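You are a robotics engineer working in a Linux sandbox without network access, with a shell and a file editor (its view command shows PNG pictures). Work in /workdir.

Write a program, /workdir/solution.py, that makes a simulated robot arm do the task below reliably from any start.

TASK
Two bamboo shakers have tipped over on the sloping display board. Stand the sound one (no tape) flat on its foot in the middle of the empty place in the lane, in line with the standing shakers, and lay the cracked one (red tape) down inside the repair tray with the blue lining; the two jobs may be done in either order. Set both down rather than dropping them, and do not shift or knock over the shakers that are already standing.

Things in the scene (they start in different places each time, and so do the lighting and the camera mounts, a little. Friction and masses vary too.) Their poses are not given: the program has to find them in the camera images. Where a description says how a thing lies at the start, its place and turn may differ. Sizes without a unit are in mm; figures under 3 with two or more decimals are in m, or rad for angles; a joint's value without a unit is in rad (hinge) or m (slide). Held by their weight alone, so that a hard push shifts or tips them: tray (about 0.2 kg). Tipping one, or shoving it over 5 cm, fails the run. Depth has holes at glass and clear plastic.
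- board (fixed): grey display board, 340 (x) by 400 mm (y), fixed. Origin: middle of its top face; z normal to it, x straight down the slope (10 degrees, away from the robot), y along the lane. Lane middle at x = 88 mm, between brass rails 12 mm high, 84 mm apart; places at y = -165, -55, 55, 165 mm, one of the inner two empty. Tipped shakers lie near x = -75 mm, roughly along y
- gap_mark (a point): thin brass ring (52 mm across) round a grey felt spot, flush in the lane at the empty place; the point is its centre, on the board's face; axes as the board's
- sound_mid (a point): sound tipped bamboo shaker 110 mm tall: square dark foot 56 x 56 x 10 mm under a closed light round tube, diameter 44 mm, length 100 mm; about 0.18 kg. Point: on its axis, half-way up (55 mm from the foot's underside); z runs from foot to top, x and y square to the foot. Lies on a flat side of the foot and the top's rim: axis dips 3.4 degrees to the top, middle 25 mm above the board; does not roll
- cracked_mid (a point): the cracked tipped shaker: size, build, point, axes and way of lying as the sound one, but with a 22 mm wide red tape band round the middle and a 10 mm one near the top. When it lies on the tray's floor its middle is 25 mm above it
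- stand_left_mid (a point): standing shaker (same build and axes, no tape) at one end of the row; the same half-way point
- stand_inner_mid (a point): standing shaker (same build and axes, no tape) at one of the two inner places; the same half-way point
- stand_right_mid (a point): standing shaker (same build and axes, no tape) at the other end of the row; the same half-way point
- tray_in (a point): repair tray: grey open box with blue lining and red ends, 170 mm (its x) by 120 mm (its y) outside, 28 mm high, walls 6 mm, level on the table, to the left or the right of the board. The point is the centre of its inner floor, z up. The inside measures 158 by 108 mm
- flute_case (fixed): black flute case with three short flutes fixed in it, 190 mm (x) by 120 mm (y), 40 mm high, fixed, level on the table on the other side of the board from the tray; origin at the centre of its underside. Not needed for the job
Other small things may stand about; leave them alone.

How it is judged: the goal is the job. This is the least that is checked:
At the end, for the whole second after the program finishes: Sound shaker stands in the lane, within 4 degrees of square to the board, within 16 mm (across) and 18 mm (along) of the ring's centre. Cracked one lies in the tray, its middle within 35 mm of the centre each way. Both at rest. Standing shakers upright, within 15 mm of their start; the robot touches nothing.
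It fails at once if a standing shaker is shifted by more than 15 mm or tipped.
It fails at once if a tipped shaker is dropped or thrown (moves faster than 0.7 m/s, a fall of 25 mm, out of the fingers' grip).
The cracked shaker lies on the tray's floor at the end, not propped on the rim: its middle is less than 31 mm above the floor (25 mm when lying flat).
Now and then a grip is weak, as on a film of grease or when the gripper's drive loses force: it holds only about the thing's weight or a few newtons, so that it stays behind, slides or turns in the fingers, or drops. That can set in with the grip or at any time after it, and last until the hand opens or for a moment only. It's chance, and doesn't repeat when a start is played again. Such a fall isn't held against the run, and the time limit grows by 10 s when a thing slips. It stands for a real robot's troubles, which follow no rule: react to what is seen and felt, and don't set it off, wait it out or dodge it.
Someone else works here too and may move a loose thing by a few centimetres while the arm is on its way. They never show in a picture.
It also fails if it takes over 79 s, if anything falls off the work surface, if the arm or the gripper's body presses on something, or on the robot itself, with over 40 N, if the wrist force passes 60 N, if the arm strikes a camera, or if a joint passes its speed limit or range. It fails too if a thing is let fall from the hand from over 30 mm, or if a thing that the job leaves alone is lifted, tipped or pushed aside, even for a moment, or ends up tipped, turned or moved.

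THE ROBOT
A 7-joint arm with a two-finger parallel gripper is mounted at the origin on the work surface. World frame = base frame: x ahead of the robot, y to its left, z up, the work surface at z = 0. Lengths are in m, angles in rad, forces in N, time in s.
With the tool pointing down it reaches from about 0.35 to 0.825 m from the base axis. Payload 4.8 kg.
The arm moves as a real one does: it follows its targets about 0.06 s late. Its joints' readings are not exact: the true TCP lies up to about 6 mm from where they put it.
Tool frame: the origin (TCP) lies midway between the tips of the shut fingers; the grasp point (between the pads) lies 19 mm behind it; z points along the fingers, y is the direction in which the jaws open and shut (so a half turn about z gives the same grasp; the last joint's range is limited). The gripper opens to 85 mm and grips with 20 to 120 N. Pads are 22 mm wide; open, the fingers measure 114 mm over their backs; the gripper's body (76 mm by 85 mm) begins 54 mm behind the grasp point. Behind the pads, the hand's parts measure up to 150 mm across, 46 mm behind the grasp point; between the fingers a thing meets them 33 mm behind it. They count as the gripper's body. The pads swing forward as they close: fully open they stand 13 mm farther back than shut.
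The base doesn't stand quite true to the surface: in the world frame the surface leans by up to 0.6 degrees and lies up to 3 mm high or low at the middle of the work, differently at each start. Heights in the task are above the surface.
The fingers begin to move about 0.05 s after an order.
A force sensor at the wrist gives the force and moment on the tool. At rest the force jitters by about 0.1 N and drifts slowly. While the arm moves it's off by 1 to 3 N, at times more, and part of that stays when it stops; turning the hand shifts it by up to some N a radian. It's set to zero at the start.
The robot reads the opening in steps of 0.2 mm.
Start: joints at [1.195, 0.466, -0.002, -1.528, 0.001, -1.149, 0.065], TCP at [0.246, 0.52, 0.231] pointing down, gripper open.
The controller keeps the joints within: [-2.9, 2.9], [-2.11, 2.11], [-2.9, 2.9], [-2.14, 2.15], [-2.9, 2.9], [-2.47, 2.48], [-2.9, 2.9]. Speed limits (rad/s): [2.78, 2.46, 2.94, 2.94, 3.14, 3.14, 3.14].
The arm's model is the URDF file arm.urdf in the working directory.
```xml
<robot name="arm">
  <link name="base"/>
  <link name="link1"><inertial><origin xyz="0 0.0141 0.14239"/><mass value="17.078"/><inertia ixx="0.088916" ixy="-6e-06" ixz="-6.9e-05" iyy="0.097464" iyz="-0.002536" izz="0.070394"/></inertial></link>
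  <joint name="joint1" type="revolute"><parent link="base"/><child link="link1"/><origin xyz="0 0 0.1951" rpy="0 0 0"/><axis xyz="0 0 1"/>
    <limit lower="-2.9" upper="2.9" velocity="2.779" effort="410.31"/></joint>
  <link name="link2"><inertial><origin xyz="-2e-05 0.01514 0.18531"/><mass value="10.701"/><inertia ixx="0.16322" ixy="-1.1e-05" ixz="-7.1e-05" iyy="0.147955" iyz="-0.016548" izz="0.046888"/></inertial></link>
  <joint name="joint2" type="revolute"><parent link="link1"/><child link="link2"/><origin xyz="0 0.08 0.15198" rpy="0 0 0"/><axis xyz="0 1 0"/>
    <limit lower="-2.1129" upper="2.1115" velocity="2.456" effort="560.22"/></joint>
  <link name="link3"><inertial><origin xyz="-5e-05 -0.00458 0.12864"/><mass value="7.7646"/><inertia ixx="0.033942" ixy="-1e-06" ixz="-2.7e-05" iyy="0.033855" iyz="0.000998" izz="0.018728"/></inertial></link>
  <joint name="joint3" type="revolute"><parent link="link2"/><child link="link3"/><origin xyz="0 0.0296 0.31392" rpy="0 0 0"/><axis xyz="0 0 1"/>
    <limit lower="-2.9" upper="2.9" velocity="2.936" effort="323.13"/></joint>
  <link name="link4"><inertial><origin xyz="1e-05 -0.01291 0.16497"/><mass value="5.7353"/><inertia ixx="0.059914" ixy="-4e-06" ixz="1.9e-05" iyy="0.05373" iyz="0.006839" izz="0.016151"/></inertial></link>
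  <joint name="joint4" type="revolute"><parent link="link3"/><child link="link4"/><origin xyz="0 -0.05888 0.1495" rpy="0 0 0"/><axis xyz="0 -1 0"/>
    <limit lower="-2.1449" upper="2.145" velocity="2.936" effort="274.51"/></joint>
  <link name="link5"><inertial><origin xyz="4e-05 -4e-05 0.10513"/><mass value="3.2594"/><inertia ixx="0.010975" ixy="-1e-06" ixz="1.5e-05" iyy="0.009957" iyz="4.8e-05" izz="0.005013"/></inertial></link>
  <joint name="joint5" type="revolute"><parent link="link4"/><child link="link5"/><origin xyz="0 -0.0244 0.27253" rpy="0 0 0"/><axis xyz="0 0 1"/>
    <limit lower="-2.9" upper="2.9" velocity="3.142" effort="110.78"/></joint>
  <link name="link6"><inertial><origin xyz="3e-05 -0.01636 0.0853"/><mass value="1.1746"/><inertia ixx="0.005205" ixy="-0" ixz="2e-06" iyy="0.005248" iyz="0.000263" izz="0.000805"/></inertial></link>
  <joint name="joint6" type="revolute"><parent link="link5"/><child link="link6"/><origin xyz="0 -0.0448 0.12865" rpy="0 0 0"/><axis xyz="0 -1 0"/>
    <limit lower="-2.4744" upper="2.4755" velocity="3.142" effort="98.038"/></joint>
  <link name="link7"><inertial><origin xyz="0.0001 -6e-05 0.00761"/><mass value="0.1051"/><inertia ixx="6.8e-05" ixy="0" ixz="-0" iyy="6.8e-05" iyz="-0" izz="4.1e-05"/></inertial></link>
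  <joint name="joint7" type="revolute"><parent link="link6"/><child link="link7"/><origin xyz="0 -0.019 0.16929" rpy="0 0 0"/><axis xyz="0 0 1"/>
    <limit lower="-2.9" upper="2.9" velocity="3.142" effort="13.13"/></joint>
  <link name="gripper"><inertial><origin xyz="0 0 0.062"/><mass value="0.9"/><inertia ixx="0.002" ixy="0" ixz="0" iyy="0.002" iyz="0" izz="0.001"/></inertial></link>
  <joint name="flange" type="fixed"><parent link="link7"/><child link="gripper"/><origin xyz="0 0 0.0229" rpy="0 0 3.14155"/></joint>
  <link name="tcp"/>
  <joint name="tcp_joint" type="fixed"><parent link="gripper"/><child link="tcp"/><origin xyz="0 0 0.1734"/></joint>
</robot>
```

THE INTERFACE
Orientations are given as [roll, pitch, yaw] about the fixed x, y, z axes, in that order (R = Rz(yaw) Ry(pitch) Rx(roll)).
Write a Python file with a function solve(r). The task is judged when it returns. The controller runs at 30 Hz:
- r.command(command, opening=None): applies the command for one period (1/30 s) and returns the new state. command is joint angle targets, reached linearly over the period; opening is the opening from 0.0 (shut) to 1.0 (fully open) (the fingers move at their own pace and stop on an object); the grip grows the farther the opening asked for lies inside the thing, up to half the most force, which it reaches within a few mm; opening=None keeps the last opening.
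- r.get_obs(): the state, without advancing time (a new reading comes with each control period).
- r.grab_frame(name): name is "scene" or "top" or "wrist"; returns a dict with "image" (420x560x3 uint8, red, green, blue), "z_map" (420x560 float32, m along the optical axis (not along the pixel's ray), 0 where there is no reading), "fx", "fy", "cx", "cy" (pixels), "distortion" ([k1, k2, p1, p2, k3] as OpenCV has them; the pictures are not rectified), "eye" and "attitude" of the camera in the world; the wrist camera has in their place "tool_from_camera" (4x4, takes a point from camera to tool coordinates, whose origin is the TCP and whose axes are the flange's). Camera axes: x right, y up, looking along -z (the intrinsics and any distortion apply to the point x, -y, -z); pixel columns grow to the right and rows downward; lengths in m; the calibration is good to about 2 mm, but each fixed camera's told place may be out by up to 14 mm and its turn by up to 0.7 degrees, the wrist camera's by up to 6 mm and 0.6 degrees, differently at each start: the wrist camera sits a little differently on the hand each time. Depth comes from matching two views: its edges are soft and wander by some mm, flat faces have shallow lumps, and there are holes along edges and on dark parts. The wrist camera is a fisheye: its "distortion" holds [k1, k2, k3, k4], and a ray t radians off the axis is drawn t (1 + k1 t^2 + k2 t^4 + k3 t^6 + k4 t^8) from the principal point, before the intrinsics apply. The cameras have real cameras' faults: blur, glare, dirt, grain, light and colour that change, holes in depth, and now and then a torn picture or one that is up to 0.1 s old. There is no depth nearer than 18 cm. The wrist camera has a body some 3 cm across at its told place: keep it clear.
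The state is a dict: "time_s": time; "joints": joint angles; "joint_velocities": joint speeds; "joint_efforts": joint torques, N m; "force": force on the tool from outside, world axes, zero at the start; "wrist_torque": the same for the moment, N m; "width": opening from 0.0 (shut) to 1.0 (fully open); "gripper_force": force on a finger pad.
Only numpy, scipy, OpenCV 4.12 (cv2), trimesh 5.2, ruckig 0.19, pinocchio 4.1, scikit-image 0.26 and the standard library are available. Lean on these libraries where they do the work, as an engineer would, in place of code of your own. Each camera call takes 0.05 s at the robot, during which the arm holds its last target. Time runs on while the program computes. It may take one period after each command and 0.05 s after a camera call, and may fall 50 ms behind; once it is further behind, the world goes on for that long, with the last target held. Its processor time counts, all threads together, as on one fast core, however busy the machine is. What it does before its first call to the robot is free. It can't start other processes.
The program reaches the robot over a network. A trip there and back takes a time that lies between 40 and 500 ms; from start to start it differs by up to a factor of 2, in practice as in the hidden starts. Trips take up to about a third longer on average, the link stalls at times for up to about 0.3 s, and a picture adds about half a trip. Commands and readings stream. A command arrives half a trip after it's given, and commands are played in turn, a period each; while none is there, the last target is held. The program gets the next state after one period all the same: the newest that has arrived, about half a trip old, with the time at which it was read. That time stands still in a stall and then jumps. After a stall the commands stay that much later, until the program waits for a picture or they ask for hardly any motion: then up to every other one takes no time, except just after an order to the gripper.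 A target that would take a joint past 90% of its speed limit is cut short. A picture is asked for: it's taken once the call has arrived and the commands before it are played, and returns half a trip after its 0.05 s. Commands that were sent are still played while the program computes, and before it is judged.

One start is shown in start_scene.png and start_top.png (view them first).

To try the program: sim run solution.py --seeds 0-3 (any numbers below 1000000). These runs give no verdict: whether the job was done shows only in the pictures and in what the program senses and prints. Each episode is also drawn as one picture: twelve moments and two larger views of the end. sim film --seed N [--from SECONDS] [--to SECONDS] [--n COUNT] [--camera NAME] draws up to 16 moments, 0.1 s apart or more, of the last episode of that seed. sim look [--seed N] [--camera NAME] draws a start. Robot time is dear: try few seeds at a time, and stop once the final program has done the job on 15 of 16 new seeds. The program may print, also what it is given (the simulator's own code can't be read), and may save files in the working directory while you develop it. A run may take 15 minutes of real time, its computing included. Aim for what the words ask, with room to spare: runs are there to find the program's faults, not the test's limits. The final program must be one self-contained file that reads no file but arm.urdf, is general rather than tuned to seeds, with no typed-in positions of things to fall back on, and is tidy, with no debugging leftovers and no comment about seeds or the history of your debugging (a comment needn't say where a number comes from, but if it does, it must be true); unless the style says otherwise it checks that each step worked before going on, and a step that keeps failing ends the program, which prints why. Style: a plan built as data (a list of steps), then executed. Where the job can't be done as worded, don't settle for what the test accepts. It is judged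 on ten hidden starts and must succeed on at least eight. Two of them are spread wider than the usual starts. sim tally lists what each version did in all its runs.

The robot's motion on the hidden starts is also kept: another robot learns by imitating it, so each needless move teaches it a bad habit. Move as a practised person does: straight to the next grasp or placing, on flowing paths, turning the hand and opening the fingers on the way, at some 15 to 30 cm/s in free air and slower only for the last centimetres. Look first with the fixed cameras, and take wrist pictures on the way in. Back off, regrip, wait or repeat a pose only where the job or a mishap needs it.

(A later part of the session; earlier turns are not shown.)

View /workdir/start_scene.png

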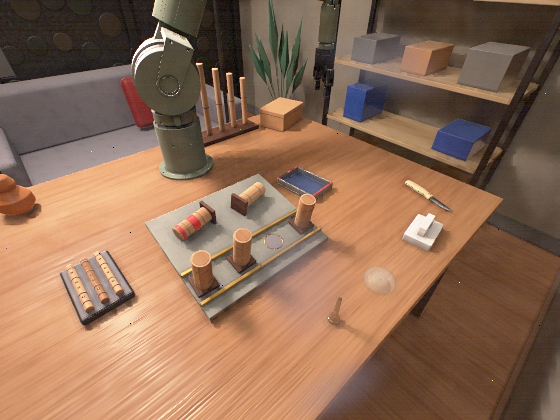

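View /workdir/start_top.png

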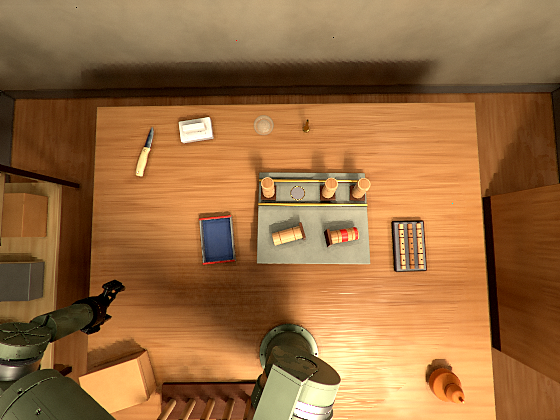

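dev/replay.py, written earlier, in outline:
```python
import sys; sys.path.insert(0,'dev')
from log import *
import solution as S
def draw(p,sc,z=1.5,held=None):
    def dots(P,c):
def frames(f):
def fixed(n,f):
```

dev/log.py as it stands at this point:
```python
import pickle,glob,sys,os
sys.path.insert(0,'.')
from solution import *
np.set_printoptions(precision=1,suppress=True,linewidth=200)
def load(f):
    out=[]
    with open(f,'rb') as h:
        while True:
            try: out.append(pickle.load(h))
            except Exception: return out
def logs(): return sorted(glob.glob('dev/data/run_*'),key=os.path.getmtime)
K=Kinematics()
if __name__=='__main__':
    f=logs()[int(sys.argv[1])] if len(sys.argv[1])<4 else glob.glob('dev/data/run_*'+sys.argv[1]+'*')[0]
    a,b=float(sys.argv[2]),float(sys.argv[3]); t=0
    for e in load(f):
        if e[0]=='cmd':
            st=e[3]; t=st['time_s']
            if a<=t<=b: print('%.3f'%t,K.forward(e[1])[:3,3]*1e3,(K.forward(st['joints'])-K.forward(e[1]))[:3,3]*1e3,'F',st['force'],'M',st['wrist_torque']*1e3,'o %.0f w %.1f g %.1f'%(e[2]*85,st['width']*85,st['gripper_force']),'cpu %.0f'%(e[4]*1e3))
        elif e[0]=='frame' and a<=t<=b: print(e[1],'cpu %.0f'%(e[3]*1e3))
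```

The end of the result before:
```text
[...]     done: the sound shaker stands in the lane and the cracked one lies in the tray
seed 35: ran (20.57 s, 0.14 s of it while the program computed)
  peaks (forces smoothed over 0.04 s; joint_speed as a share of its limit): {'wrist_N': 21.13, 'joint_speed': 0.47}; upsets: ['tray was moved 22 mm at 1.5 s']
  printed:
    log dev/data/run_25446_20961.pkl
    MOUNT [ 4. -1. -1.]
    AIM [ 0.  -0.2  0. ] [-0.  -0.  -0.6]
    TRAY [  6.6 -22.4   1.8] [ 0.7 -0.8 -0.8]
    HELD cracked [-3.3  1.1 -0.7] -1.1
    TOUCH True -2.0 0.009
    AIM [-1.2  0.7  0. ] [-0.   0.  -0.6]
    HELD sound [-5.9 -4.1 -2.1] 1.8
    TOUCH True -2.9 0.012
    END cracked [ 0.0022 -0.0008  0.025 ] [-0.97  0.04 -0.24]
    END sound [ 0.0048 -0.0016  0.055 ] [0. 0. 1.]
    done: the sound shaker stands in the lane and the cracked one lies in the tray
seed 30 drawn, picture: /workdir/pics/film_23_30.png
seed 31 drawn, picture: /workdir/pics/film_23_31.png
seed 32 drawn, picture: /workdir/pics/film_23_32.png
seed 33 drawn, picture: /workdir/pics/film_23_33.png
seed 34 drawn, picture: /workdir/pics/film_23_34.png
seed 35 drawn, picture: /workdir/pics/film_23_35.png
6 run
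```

```bash
cd /workdir; cat > dev/t9.py <<'E'
import sys; sys.path.insert(0,'dev')
from replay import *
import io,contextlib
def cases():
  for f in logs():
    F=frames(f); names=[x[0] for x in F]
    if '14109' in f: pass
    elif names[-8:]!=['wrist','wrist','wrist','scene','wrist','scene','scene','top'] : continue
    i=len(F)-10 if '14109' not in f else 0
    with contextlib.redirect_stdout(io.StringIO()):
        sc=Scene(fixed(*F[i][:2]),fixed(*F[i+1][:2])); M=wrist_mount(F[i+2][1])
    for j,name,g in ((-7,'cracked',((0,-.003,0),)),(-4,'sound',((52,.031,0),))):
        n,fr,st=F[j]; sc.board=register_board(Picture(n,fr,K.forward(st['joints'])@M),sc.board,sc.standing)
        n,fr,st=F[j+(2 if name=='cracked' else 1)]; p=fixed(n,fr).into(sc.views['scene']); tool=inverse(sc.board)@K.forward(st['joints'])
        G=[x for x in grasps(g,(0,),(.085,)) if x.key[3]==0 and x.key[4]==(1 if name=='sound' else -1)][0]
        P=p.points[np.linalg.norm(p.points-tool[:3,3],axis=1)<.15]; P=P[sc.clearance(P,['cracked','sound'] if name=='sound' else ['cracked'])>.01]
        yield f[-9:-4],name,p,tool,inverse(G.tool),P
if __name__=='__main__':
  C=list(cases()); pickle.dump(C,open('dev/held.pkl','wb'))
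E
python dev/t9.py; cat > dev/t10.py <<'E'
import sys; sys.path.insert(0,'dev')
from replay import *
import time
C=pickle.load(open('dev/held.pkl','rb')); ims=[]
for k,name,p,tool,exp,P in C:
    if name!=sys.argv[1]: continue
    t=time.process_time(); h=fit_held(P,p,tool,exp); t=time.process_time()-t
    print(k,name,(tool[:3,:3]@(h-exp)[:3,3])*1e3,np.degrees(turn(exp,h))[1].round(1),'%.0f ms'%(t*1e3))
    c=p.pixels((tool@exp)[None,:3,3])[0].astype(int); z=4
    im=cv2.resize(p.image[c[1]-36:c[1]+36,c[0]-36:c[0]+36,::-1],None,fx=z,fy=z,interpolation=cv2.INTER_CUBIC); im2=im.copy()
    sk=np.vstack([tube_skin(RADIUS,[.055],24),box_skin((-.028,-.028,-.055),(.028,.028,-.045),.014)])
    for T,col in ((exp,(0,255,0)),(h,(255,0,255))):
        for u in (p.pixels(outward(tool@T,sk))-c+36.5)*z: cv2.circle(im,(int(u[0]),int(u[1])),1,col,-1)
    d=shaker_distance(inward(tool@h,P)); col=cv2.applyColorMap(np.clip(d/.016*255+128,0,255).astype(np.uint8)[:,None],cv2.COLORMAP_TURBO)[:,0]
    for u,cc,dd in zip((p.pixels(P)-c+36.5)*z,col,d):
        if dd<.03: cv2.circle(im2,(int(u[0]),int(u[1])),1,tuple(map(int,cc)),-1)
    ims.append(np.vstack([im,im2]))
ims=ims[-12:]+[0*ims[0]]*12
cv2.imwrite('dev/a.png',np.vstack([np.hstack(ims[:6]),np.hstack(ims[6:12])]))
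E
python dev/t10.py sound
```

View /workdir/dev/a.png

```text
Traceback (most recent call last):
  File "/workdir/dev/t9.py", line 19, in <module>
    C=list(cases()); pickle.dump(C,open('dev/held.pkl','wb'))
                     ~~~~~~~~~~~^^^^^^^^^^^^^^^^^^^^^^^^^^^^^
TypeError: cannot pickle 'module' object
Traceback (most recent call last):
  File "/workdir/dev/t10.py", line 4, in <module>
    C=pickle.load(open('dev/held.pkl','rb')); ims=[]
EOFError: Ran out of input
```

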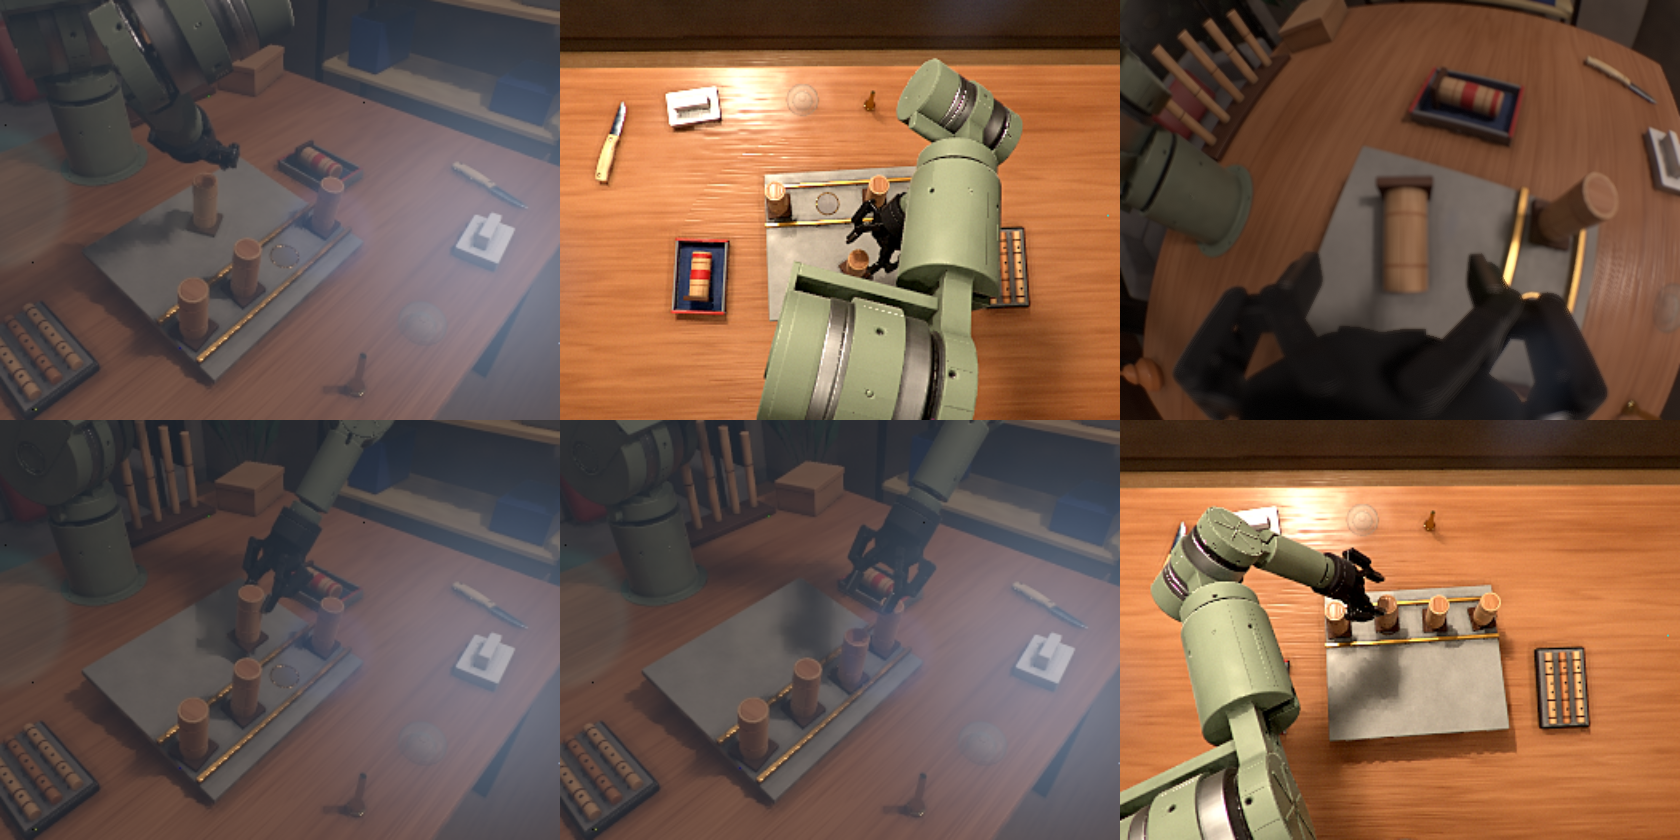

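```bash
cd /workdir; sed -i "s/^C=pickle.load(open('dev\/held.pkl','rb'))/from t9 import cases\nC=list(cases())/" dev/t10.py; python dev/t10.py sound
```

View /workdir/dev/a.png

```text
_9186 sound [-2.9  3.3 -4.6] -0.6 15 ms
_9189 sound [ 2.8  2.  -0.6] -0.2 13 ms
_9190 sound [1.5 1.8 6.3] 1.4 17 ms
_9185 sound [-3.1 -2.8  1.7] 1.8 2 ms
14109 sound [-3.8 35.4  4.4] 55.3 34 ms
18694 sound [-1.5  2.9 -5.5] 2.4 17 ms
18691 sound [-0.4  2.8 -2. ] 1.4 15 ms
18690 sound [-1.8 -2.8 -3.7] 5.9 46 ms
18693 sound [-2.6 12.4 -3.5] 10.6 47 ms
20700 sound [-4.7 -7.1 -0.7] 0.3 3 ms
20961 sound [-1.3 -8.6 -3.9] 1.0 16 ms
```

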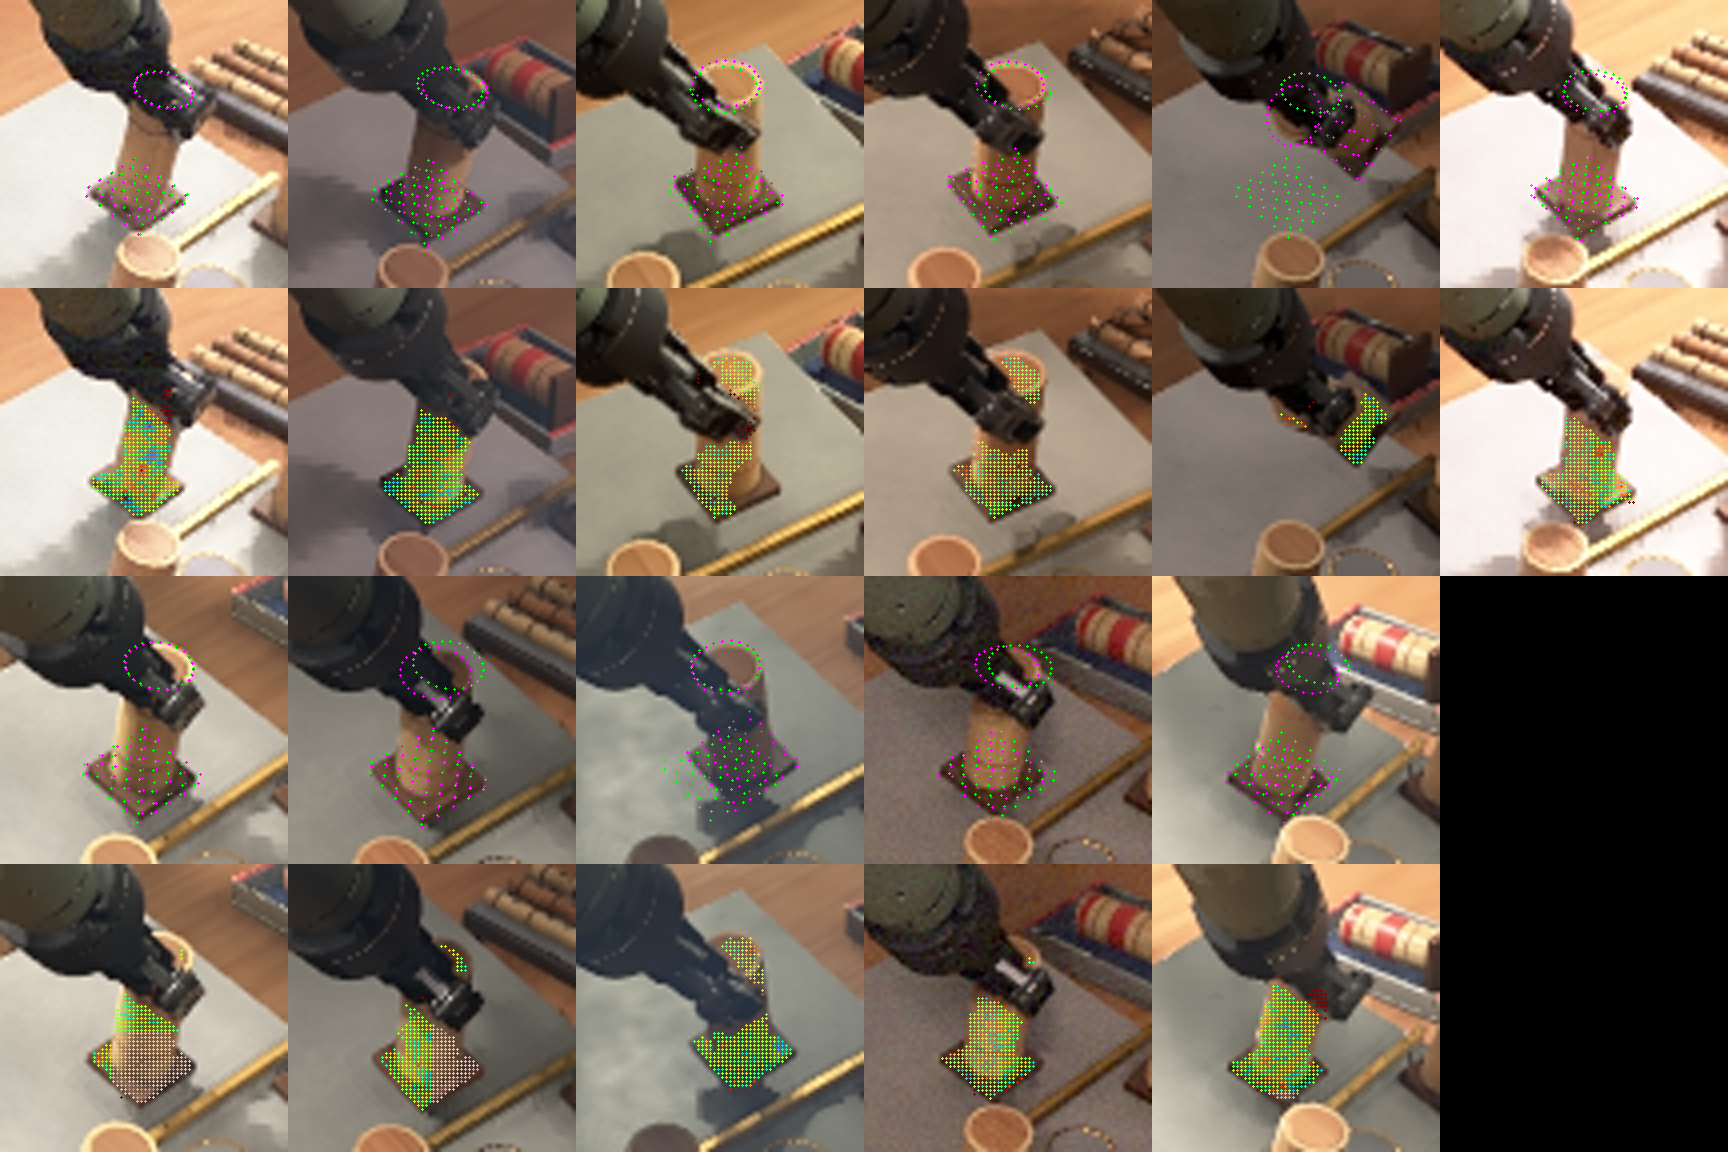

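```bash
cd /workdir; cat > dev/t11.py <<'E'
import sys; sys.path.insert(0,'dev')
from log import *
for f in logs()[-12:]:
    C=[e for e in load(f) if e[0]=='cmd']; o=np.array([e[2]*85 for e in C])
    i=np.flatnonzero(np.isclose(o,62))
    if not len(i): continue
    i=i[0]; a=[e[3] for e in C[i-20:i-8]]; b=[e[3] for e in C[i+8:i+12]]
    dF=np.mean([s['force'] for s in a],0)-np.mean([s['force'] for s in b],0); dM=np.mean([s['wrist_torque'] for s in a],0)-np.mean([s['wrist_torque'] for s in b],0)
    T=K.forward(a[-1]['joints']); r=np.array([dM[1],-dM[0]])/1.77
    print(f[-9:],dF,dM*1e3,'offset along tool x (mm)',((r-T[:2,2]*.16)@T[:2,0]*1e3).round(1),'foot toward +x' if T[0,2]>0 else 'foot -x', T[:3,0])
E
python dev/t11.py; python dev/log.py 18693 14.5 15.6 | cut -c1-140
```

```text
_9186.pkl [-0.6  0.  -2. ] [ 1.5 37.8  0.2] offset along tool x (mm) 12.8 foot toward +x [1.  0.1 0.1]
_9189.pkl [ 0.6  0.2 -2.2] [23.2 19.1  7.2] offset along tool x (mm) 2.4 foot toward +x [ 1.  -0.2  0.1]
_9190.pkl [ 0.2  0.1 -1.2] [ 5.4 15.7  6.2] offset along tool x (mm) -2.6 foot toward +x [1.  0.1 0.1]
_9185.pkl [-0.1  0.2 -1.1] [ 8.1 22.1  6.3] offset along tool x (mm) 2.3 foot toward +x [ 1.  -0.2  0.1]
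14109.pkl [ 0.   0.3 -1.2] [-4.3 14.3 -6.1] offset along tool x (mm) -3.5 foot toward +x [ 1.  -0.   0.1]
15442.pkl [ 0.1  0.6 -1.1] [  8.  -29.3   8. ] offset along tool x (mm) 6.4 foot -x [-1.  -0.2  0.1]
18694.pkl [-0.   0.3 -2. ] [ 7.6 35.6  7.4] offset along tool x (mm) 9.4 foot toward +x [ 1.  -0.2  0.1]
18691.pkl [  1.8   1.2 -11.9] [340.8 -49.5  23.4] offset along tool x (mm) -26.8 foot toward +x [ 1.  -0.1  0.1]
18690.pkl [ 0.4 -0.  -2. ] [-12.4  26.1  -6.2] offset along tool x (mm) 1.9 foot toward +x [ 1.  -0.   0.1]
18693.pkl [-0.9 -0.  -1.9] [19.3 31.2 -6.7] offset along tool x (mm) 7.4 foot toward +x [ 1.  -0.1  0.1]
20700.pkl [ 0.2  0.5 -2.4] [ 2.9 30.5  0.8] offset along tool x (mm) 6.2 foot toward +x [1.  0.  0.1]
20961.pkl [-0.1  0.1 -1.8] [ 3.2 26.6  3.6] offset along tool x (mm) 3.6 foot toward +x [1.  0.1 0.1]
14.508 [465.   49.9  83.3] [1.7 0.2 3.6] F [-0.5 -0.4 -0.1] M [537.8  47.3  -6.5] o 43 w 85.0 g 0.0 cpu 0
14.542 [465.   49.9  83.3] [1.3 0.1 2.6] F [-0.7  0.2 -1.1] M [544.9  66.3  -9.5] o 43 w 85.0 g 0.0 cpu 0
14.583 [465.   49.9  83.3] [ 0.8 -0.   1.5] F [-0.6  0.2 -0.7] M [554.6  54.6  -6.8] o 43 w 85.0 g 0.0 cpu 0
14.608 [465.   49.9  83.3] [ 0.6 -0.1  1.1] F [-0.3  0.  -0.9] M [550.6  74.5  -6.3] o 43 w 84.6 g 0.0 cpu 0
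14.650 [465.   49.9  83.3] [ 0.3 -0.2  0.5] F [-0.2  0.1 -0.7] M [547.8  58.8  -7.6] o 43 w 79.4 g 0.0 cpu 0
14.675 [465.   49.9  83.3] [ 0.2 -0.2  0.3] F [-0.   0.5 -0.6] M [546.6  60.5  -8.3] o 43 w 76.1 g 0.0 cpu 0
14.708 [465.   49.9  83.3] [ 0.1 -0.3  0.2] F [-0.1  0.3 -0.3] M [537.8  74.   -7.8] o 43 w 71.6 g 0.0 cpu 0
14.750 [465.   49.9  83.3] [ 0.1 -0.3  0.1] F [-0.1  0.2 -0.1] M [557.3  58.1  -6. ] o 43 w 66.0 g 0.0 cpu 0
14.783 [465.   49.9  83.3] [ 0.  -0.2  0.1] F [-0.1  0.2 -0.1] M [540.6  62.4  -8.7] o 43 w 61.3 g 0.0 cpu 0
14.808 [465.   49.9  83.3] [ 0.1 -0.3  0.1] F [-0.2  0.3 -0.2] M [547.2  62.3  -8.6] o 43 w 57.5 g 0.0 cpu 0
14.850 [465.   49.9  83.3] [ 0.  -0.2  0.1] F [-0.2  0.2 -0.2] M [545.5  66.5 -21.7] o 43 w 51.4 g 0.0 cpu 0
14.875 [465.   49.9  83.3] [ 0.  -0.2  0.1] F [-0.1  0.1 -0.2] M [536.7  65.6  -0. ] o 43 w 47.7 g 0.0 cpu 0
14.908 [465.   49.9  83.3] [ 0.1 -0.2  0. ] F [2.4 0.6 0.2] M [ 506.1 -115.6  294.7] o 43 w 43.7 g 4.0 cpu 0
14.942 [465.   49.9  83.3] [ 0.  -0.1  0. ] F [1.1 0.1 1.7] M [ 282.6 -107.8  175.7] o 43 w 43.2 g 17.9 cpu 0
14.983 [465.   49.9  83.3] [ 0.1 -0.1  0.1] F [0.9 0.  1.6] M [ 283.3 -112.5  164.4] o 43 w 43.2 g 18.2 cpu 0
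15.017 [465.   49.9  83.3] [ 0.1 -0.1  0. ] F [0.9 0.1 1.5] M [291.5 -96.1 164.2] o 43 w 43.2 g 18.2 cpu 0
15.042 [465.   49.9  83.4] [ 0.  -0.1  0. ] F [ 0.9 -0.   1.6] M [270.8 -96.4 176.9] o 43 w 43.2 g 18.2 cpu 4
15.083 [465.   49.9  83.6] [-0.  -0.2 -0.2] F [1.  0.2 1.7] M [ 274.2 -100.8  180.2] o 43 w 43.2 g 18.2 cpu 0
15.117 [465.2  49.9  84.2] [-0.1 -0.1 -0.8] F [0.9 0.1 1.7] M [287.9 -96.2 165.1] o 43 w 43.2 g 18.2 cpu 0
15.150 [465.4  49.9  85.3] [-0.3 -0.1 -1.9] F [0.9 0.1 1.7] M [ 278.3 -112.5  181.8] o 43 w 43.2 g 18.2 cpu 0
15.175 [465.8  49.9  87.2] [-0.7 -0.1 -3.8] F [0.9 0.1 1.7] M [ 285.1 -118.3  161.9] o 34 w 43.2 g 18.2 cpu 0
15.217 [466.4  49.9  90.1] [-1.3 -0.2 -6.8] F [0.9 0.1 1.6] M [ 289.5 -105.8  165.5] o 34 w 43.2 g 18.2 cpu 0
15.242 [467.2  50.   94.1] [ -2.1  -0.2 -10.7] F [0.9 0.2 1.6] M [ 287.  -107.6  174. ] o 34 w 43.2 g 18.2 cpu 0
15.283 [468.2  49.9  99. ] [ -3.1  -0.1 -15.6] F [0.9 0.1 1.7] M [ 283.2 -102.1  182.8] o 34 w 43.2 g 18.2 cpu 0
15.300 [469.4  49.8 104.6] [ -4.3   0.  -21.2] F [0.9 0.1 1.7] M [ 282.1 -103.   165. ] o 34 w 43.2 g 18.2 cpu 0
15.333 [470.7  49.5 110.7] [ -5.7   0.3 -27.3] F [ 0.8 -0.9  1.7] M [175.6 -99.7 153.7] o 34 w 43.2 g 18.2 cpu 0
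15.375 [472.1  48.9 116.7] [ -7.   1. -33.] F [-0.2 -0.  -3.1] M [813.5  54.6  23.6] o 34 w 42.3 g 60.7 cpu 0
15.417 [473.6  48.1 122.3] [ -8.4   1.4 -36.4] F [ 0.5  1.6 -3.7] M [1103.9  139.1  -11.3] o 34 w 42.3 g 60.8 cpu 0
15.442 [475.2  47.  127.1] [ -9.8   1.8 -38.7] F [-0.7  1.8 -4.6] M [1061.   151.8  -41.1] o 34 w 42.3 g 60.8 cpu 0
15.483 [476.8  45.6 131. ] [-10.7   2.  -36.8] F [-2.6  1.3 -4.1] M [1012.1  166.8  -66.9] o 34 w 42.3 g 60.8 cpu 0
15.517 [478.4  43.9 133.9] [-11.4   2.9 -34.3] F [-1.4  1.3 -3.3] M [970.5 118.8  -7. ] o 34 w 42.3 g 60.8 cpu 0
15.550 [480.1  42.2 136. ] [-12.5   4.  -30.7] F [ 0.2  1.8 -1.6] M [772.4  61.8  37.4] o 34 w 42.3 g 59.5 cpu 0
15.575 [482.   40.3 137.3] [-13.8   5.3 -27.9] F [-0.3  0.1 -2.2] M [722.9  90.3 -10. ] o 34 w 42.3 g 55.6 cpu 0
```

```bash
cd /workdir; python dev/log.py 18693 15.5 17.3 | cut -c1-140 | awk '{print $1,$(NF-8),$(NF-7),$(NF-6),$(NF-5),$(NF-4),$(NF-3),$(NF-2)}' | column -c 200; python - <<'E'
import sys; sys.path.insert(0,'dev')
from log import *
for f in logs()[-14:]:
    C=[e for e in load(f) if e[0]=='cmd']; o=np.array([e[2]*85 for e in C]); g=np.array([e[3]['gripper_force'] for e in C])
    m=ndimage.binary_erosion(np.isclose(o,34),np.ones(19)); lab,n=ndimage.label(m)
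    print(f[-9:],[(g[lab==k].min().round(1),g[lab==k].max().round(1)) for k in range(1,n+1)])
    if '18691' in f:
        i=np.flatnonzero(np.isclose(o,62))[0]
        for e in C[i-3:i+20]: print('   ',e[3]['time_s'],K.forward(e[3]['joints'])[:3,3]*1e3,e[3]['force'],e[3]['wrist_torque']*1e3,round(e[3]['width']*85,1))
E
```

```text
_7090.pkl [(np.float64(60.9), np.float64(60.9)), (np.float64(60.7), np.float64(60.9))]
_7089.pkl [(np.float64(60.8), np.float64(60.9)), (np.float64(60.5), np.float64(60.8))]
_9186.pkl [(np.float64(63.1), np.float64(63.3)), (np.float64(60.7), np.float64(61.0))]
_9189.pkl [(np.float64(38.3), np.float64(61.8)), (np.float64(60.7), np.float64(61.0))]
_9190.pkl [(np.float64(60.9), np.float64(61.0)), (np.float64(60.9), np.float64(61.1))]
_9185.pkl [(np.float64(60.9), np.float64(61.1)), (np.float64(60.7), np.float64(61.0))]
14109.pkl [(np.float64(62.2), np.float64(62.4)), (np.float64(60.9), np.float64(61.0))]
15442.pkl [(np.float64(29.3), np.float64(64.4)), (np.float64(61.4), np.float64(61.5)), (np.float64(60.7), np.float64(60.9)), (np.float64(60.7), np.float64(60.9)), (np.float64(60.9), np.float64(61.0)), (np.float64(52.1), np.float64(65.1)), (np.float64(61.1), np.float64(61.2))]
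18694.pkl [(np.float64(62.3), np.float64(62.6)), (np.float64(60.7), np.float64(61.0))]
18691.pkl [(np.float64(61.5), np.float64(61.7)), (np.float64(60.7), np.float64(60.9))]
    9.7417 [500.7 352.8  23.3] [-0.4  0.4 -2.6] [  4.7 105.4 -17. ] 43.5
    9.775 [500.5 352.7  22.6] [ 0.2 -0.4 -2.2] [-0.8 90.  -6.6] 43.5
    9.8083 [500.6 352.7  22.2] [-2.6 -0.9 19.1] [-149.   307.     4.7] 43.5
    9.8417 [500.6 352.7  21.8] [-3.7 -0.8 19. ] [-19.  530.1  38.7] 43.5
    9.875 [500.7 352.7  21.6] [-3.6 -1.3 18.7] [-269.8  560.    13.5] 43.5
    9.9083 [500.8 352.8  21.4] [-3.3 -2.5 16.2] [-456.3  514.2  -11.7] 43.5
    9.9417 [501.  352.9  21.3] [-3.9 -2.7 18.4] [-550.   523.3  -26.3] 43.5
    9.975 [501.2 353.   21.1] [-3.6 -2.8 18.1] [-429.3  508.   -15.5] 43.5
    10.0083 [501.3 353.2  20.9] [-2.9 -2.5 18.7] [-554.4  408.1  -41.5] 43.5
    10.0417 [501.5 353.3  20.6] [-3.4 -3.  19.1] [-633.4  415.8  -46.3] 43.5
    10.0667 [501.6 353.3  20.4] [-3.2 -2.9 19.4] [-603.5  333.6  -46.5] 43.5
    10.1083 [501.7 353.4  19.9] [-3.3 -3.4 19.6] [-679.5  269.9  -35.5] 43.5
    10.1417 [501.7 353.5  19.5] [-2.5 -3.3 19.9] [-665.8  191.8  -47.5] 43.5
    10.175 [501.7 353.6  19. ] [-0.6  0.3  0.1] [ 4.4 65.5 -9.6] 44.9
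    10.2083 [501.5 353.6  18.6] [-0.3  0.4  0.5] [ 4.2 21.3 17.2] 49.3
    10.2417 [501.1 353.5  18. ] [-0.5  0.9 -0.3] [ 8.8 76.5 13.2] 54.0
    10.275 [500.7 353.3  17.6] [-0.1  0.4  0.1] [ 3.2 75.   0.6] 59.0
    10.3083 [500.4 353.2  17.3] [-0.3  0.2  0. ] [ 4.7 41.2  3.8] 61.8
    10.3417 [500.2 353.   17.1] [-0.3 -0.2 -0.3] [-3.2 58.3 -5.3] 62.0
    10.375 [500.2 353.   17.1] [-0.5 -0.1 -0.4] [19.8 56.8 13.8] 62.0
    10.4083 [500.3 352.8  17.1] [-0.2 -0.  -0.3] [ 8.6 42.9  7.2] 62.0
    10.4417 [500.4 352.6  17.1] [ 0.2 -0.6 -0.2] [ 0.7 54.1 19.7] 62.0
    10.475 [500.6 352.4  17.1] [-0.1 -0.   0.1] [11.5 59.1  3.2] 62.0
18690.pkl [(np.float64(60.9), np.float64(60.9)), (np.float64(60.4), np.float64(62.5))]
18693.pkl [(np.float64(18.8), np.float64(65.5)), (np.float64(55.6), np.float64(65.2))]
20700.pkl [(np.float64(61.0), np.float64(61.1)), (np.float64(18.4), np.float64(61.0))]
20961.pkl [(np.float64(60.8), np.float64(60.9)), (np.float64(60.5), np.float64(60.6))]
bash: column: command not found
awk: cmd. line:1: (FILENAME=- FNR=46) fatal: attempt to access field -5
```

```bash
cd /workdir; python - <<'E'
import sys; sys.path.insert(0,'dev')
from log import *
for f in logs()[-14:]:
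    C=[e for e in load(f) if e[0]=='cmd']; o=np.array([e[2]*85 for e in C]); g=np.array([e[3]['gripper_force'] for e in C])
    m=ndimage.binary_erosion(np.isclose(o,34),np.ones(19)); lab,n=ndimage.label(m)
    for k in range(1,n+1):
        if g[lab==k].min()<58:
            I=np.flatnonzero(lab==k); I=np.arange(I[0]-9,I[-1]+9)
            print(f[-9:],k,C[I[0]][3]['time_s'],'g',g[I].round().astype(int)); print('   w',np.array([C[i][3]['width']*85 for i in I]))
E
```

```text
_9189.pkl 1 5.8417 g [15 15 15 15 15 15 15 64 62 62 62 62 62 62 62 62 62 62 62 62 62 62 62 62 62 62 62 62 62 62 62 62 62 62 62 62 62 62 62 62 62 62 62 62 62 62 62 45 40 39 39 38 38 38 38 38 38 38 38 38 38 38 38 38 38 38
 38 38 38 38 38 38 38 38 38 38 38 38 38 38 38 38 38 38 38 38 38 38]
   w [43.2 43.2 43.2 43.2 43.2 43.2 43.2 41.8 41.8 41.8 41.8 41.8 41.8 41.8 41.8 41.8 41.8 41.8 41.8 41.8 41.8 41.8 41.8 41.8 41.8 41.8 41.8 41.8 41.8 41.8 41.8 41.8 41.8 41.8 41.8 41.8 41.8 41.8 41.8
 41.8 41.8 41.8 41.8 41.8 41.8 41.8 41.8 42.3 42.5 42.5 42.5 42.5 42.5 42.5 42.5 42.5 42.5 42.5 42.5 42.5 42.5 42.5 42.5 42.5 42.5 42.5 42.5 42.5 42.5 42.5 42.5 42.5 42.5 42.5 42.5 42.5 42.5 42.5
 42.5 42.5 42.5 42.5 42.5 42.5 42.5 42.5 42.5 42.5]
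15442.pkl 1 5.1583 g [16 16 16 15 16 64 62 62 62 62 62 62 62 57 37 32 31 30 30 30 30 30 30 30 30 30 30 30 30 30 30 30 30 30 30 30 30 30 30 30 30 30 30 30 30 30 30 29 29 29 64 64 64 64 64 64 64 64 64 64 64 64 64 64]
   w [43.2 43.2 43.2 43.2 43.2 41.8 41.8 41.8 41.8 41.8 41.8 41.8 41.8 42.  42.5 42.8 42.8 42.8 42.8 42.8 42.8 42.8 42.8 42.8 42.8 42.8 42.8 42.8 42.8 42.8 42.8 42.8 42.8 42.8 42.8 42.8 42.8 42.8 42.8
 42.8 42.8 42.8 42.8 42.8 42.8 42.8 42.8 42.8 42.8 42.8 41.8 41.8 41.8 41.8 41.8 41.8 41.8 41.8 41.8 41.8 41.8 41.8 41.8 41.8]
15442.pkl 6 50.5 g [14 14 14 14 14 46 61 61 61 61 61 52 60 65 63 63 62 62 62 62 62 62 62 62 62 62 62 62 62 62 62 62 62 62 62 62 62 62 62 62 62 62 62 62 62 62 62 62 62 62 62 62 62 62 62 62 62 62 62 62 62 62 62 62 62 62
 62]
   w [43.2 43.2 43.2 43.2 43.2 42.  41.6 41.6 41.6 41.6 41.6 40.4 39.5 39.5 39.5 39.5 39.5 39.5 39.5 39.5 39.5 39.5 39.5 39.5 39.5 39.5 39.5 39.5 39.5 39.5 39.5 39.5 39.5 39.5 39.5 39.5 39.5 39.5 39.5
 39.5 39.5 39.5 39.5 39.5 39.5 39.5 39.5 39.5 39.5 39.5 39.5 39.5 39.5 39.5 39.5 39.5 39.5 39.5 39.5 39.5 39.5 39.5 39.5 39.5 39.5 39.5 39.5]
18693.pkl 1 6.0417 g [16 16 16 16 16 30 61 61 61 61 61 61 61 26 19 66 64 64 64 64 64 64 64 64 64 64 64 64 64 64 64 64 64 64 64 64 64 64 64 64 64 64 64 64 64 64 64 64 64 64 64 64 64 64 64 64 64 64 64 64 64 64 64 64 64 64
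 64 64 64 64 64 64 64 64 64 64 64 64 64 64 64 64 64 64 64 64 64]
   w [43.2 43.2 43.2 43.2 43.2 42.8 42.  42.  42.  42.  42.  42.  42.  43.  43.  41.8 41.8 41.8 41.8 41.8 41.8 41.8 41.8 41.8 41.8 41.8 41.8 41.8 41.8 41.8 41.8 41.8 41.8 41.8 41.8 41.8 41.8 41.8 41.8
 41.8 41.8 41.8 41.8 41.8 41.8 41.8 41.8 41.8 41.8 41.8 41.8 41.8 41.8 41.8 41.8 41.8 41.8 41.8 41.8 41.8 41.8 41.8 41.8 41.8 41.8 41.8 41.8 41.8 41.8 41.8 41.8 41.8 41.8 41.8 41.8 41.8 41.8 41.8
 41.8 41.8 41.8 41.8 41.8 41.8 41.8 41.8 41.8]
18693.pkl 2 15.175 g [18 18 18 18 18 18 61 61 61 61 61 59 56 65 65 65 65 65 65 65 65 65 65 65 65 65 65 65 65 65 65 65 65 65 65 65 65 65 65 65 65 65 65 65 65 65 65 65 65 65 65 65 65 65 65 65 65 65 65 65 65 65 65 65 65 65
 65 65 65 65 65 65 65 65 65 65]
   w [43.2 43.2 43.2 43.2 43.2 43.2 42.3 42.3 42.3 42.3 42.3 42.3 42.3 42.  42.  42.  42.  42.  42.  42.  42.  42.  42.  42.  42.  42.  42.  42.  42.  42.  42.  42.  42.  42.  42.  42.  42.  42.  42.
 42.  42.  42.  42.  42.  42.  42.  42.  42.  42.  42.  42.  42.  42.  42.  42.  42.  42.  42.  42.  42.  42.  42.  42.  42.  42.  42.  42.  42.  42.  42.  42.  42.  42.  42.  42.  42. ]
20700.pkl 2 15.2083 g [18 18 18 18 18 18 18 18 18 18 18 35 61 61 61 61 61 61 61 61 61 61 61 61 61 61 61 61 61 61 61 61 61 61 61 61 61 61 61 61 61 61 61 61 61 61 61 61 61 61 61 61 61 61 61 61 61 61 61 61 61 61 61 61 61 61
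 61 61 61 61 61 61 61 61 61]
   w [43.2 43.2 43.2 43.2 43.2 43.2 43.2 43.2 43.2 43.2 43.2 42.8 42.3 42.3 42.3 42.3 42.3 42.3 42.3 42.3 42.3 42.3 42.3 42.3 42.3 42.3 42.3 42.3 42.3 42.3 42.3 42.3 42.3 42.3 42.3 42.3 42.3 42.3 42.3
 42.3 42.3 42.3 42.3 42.3 42.3 42.3 42.3 42.3 42.3 42.3 42.3 42.3 42.3 42.3 42.3 42.3 42.3 42.3 42.3 42.3 42.3 42.3 42.3 42.3 42.3 42.3 42.3 42.3 42.3 42.3 42.3 42.3 42.3 42.3 42.3]
```

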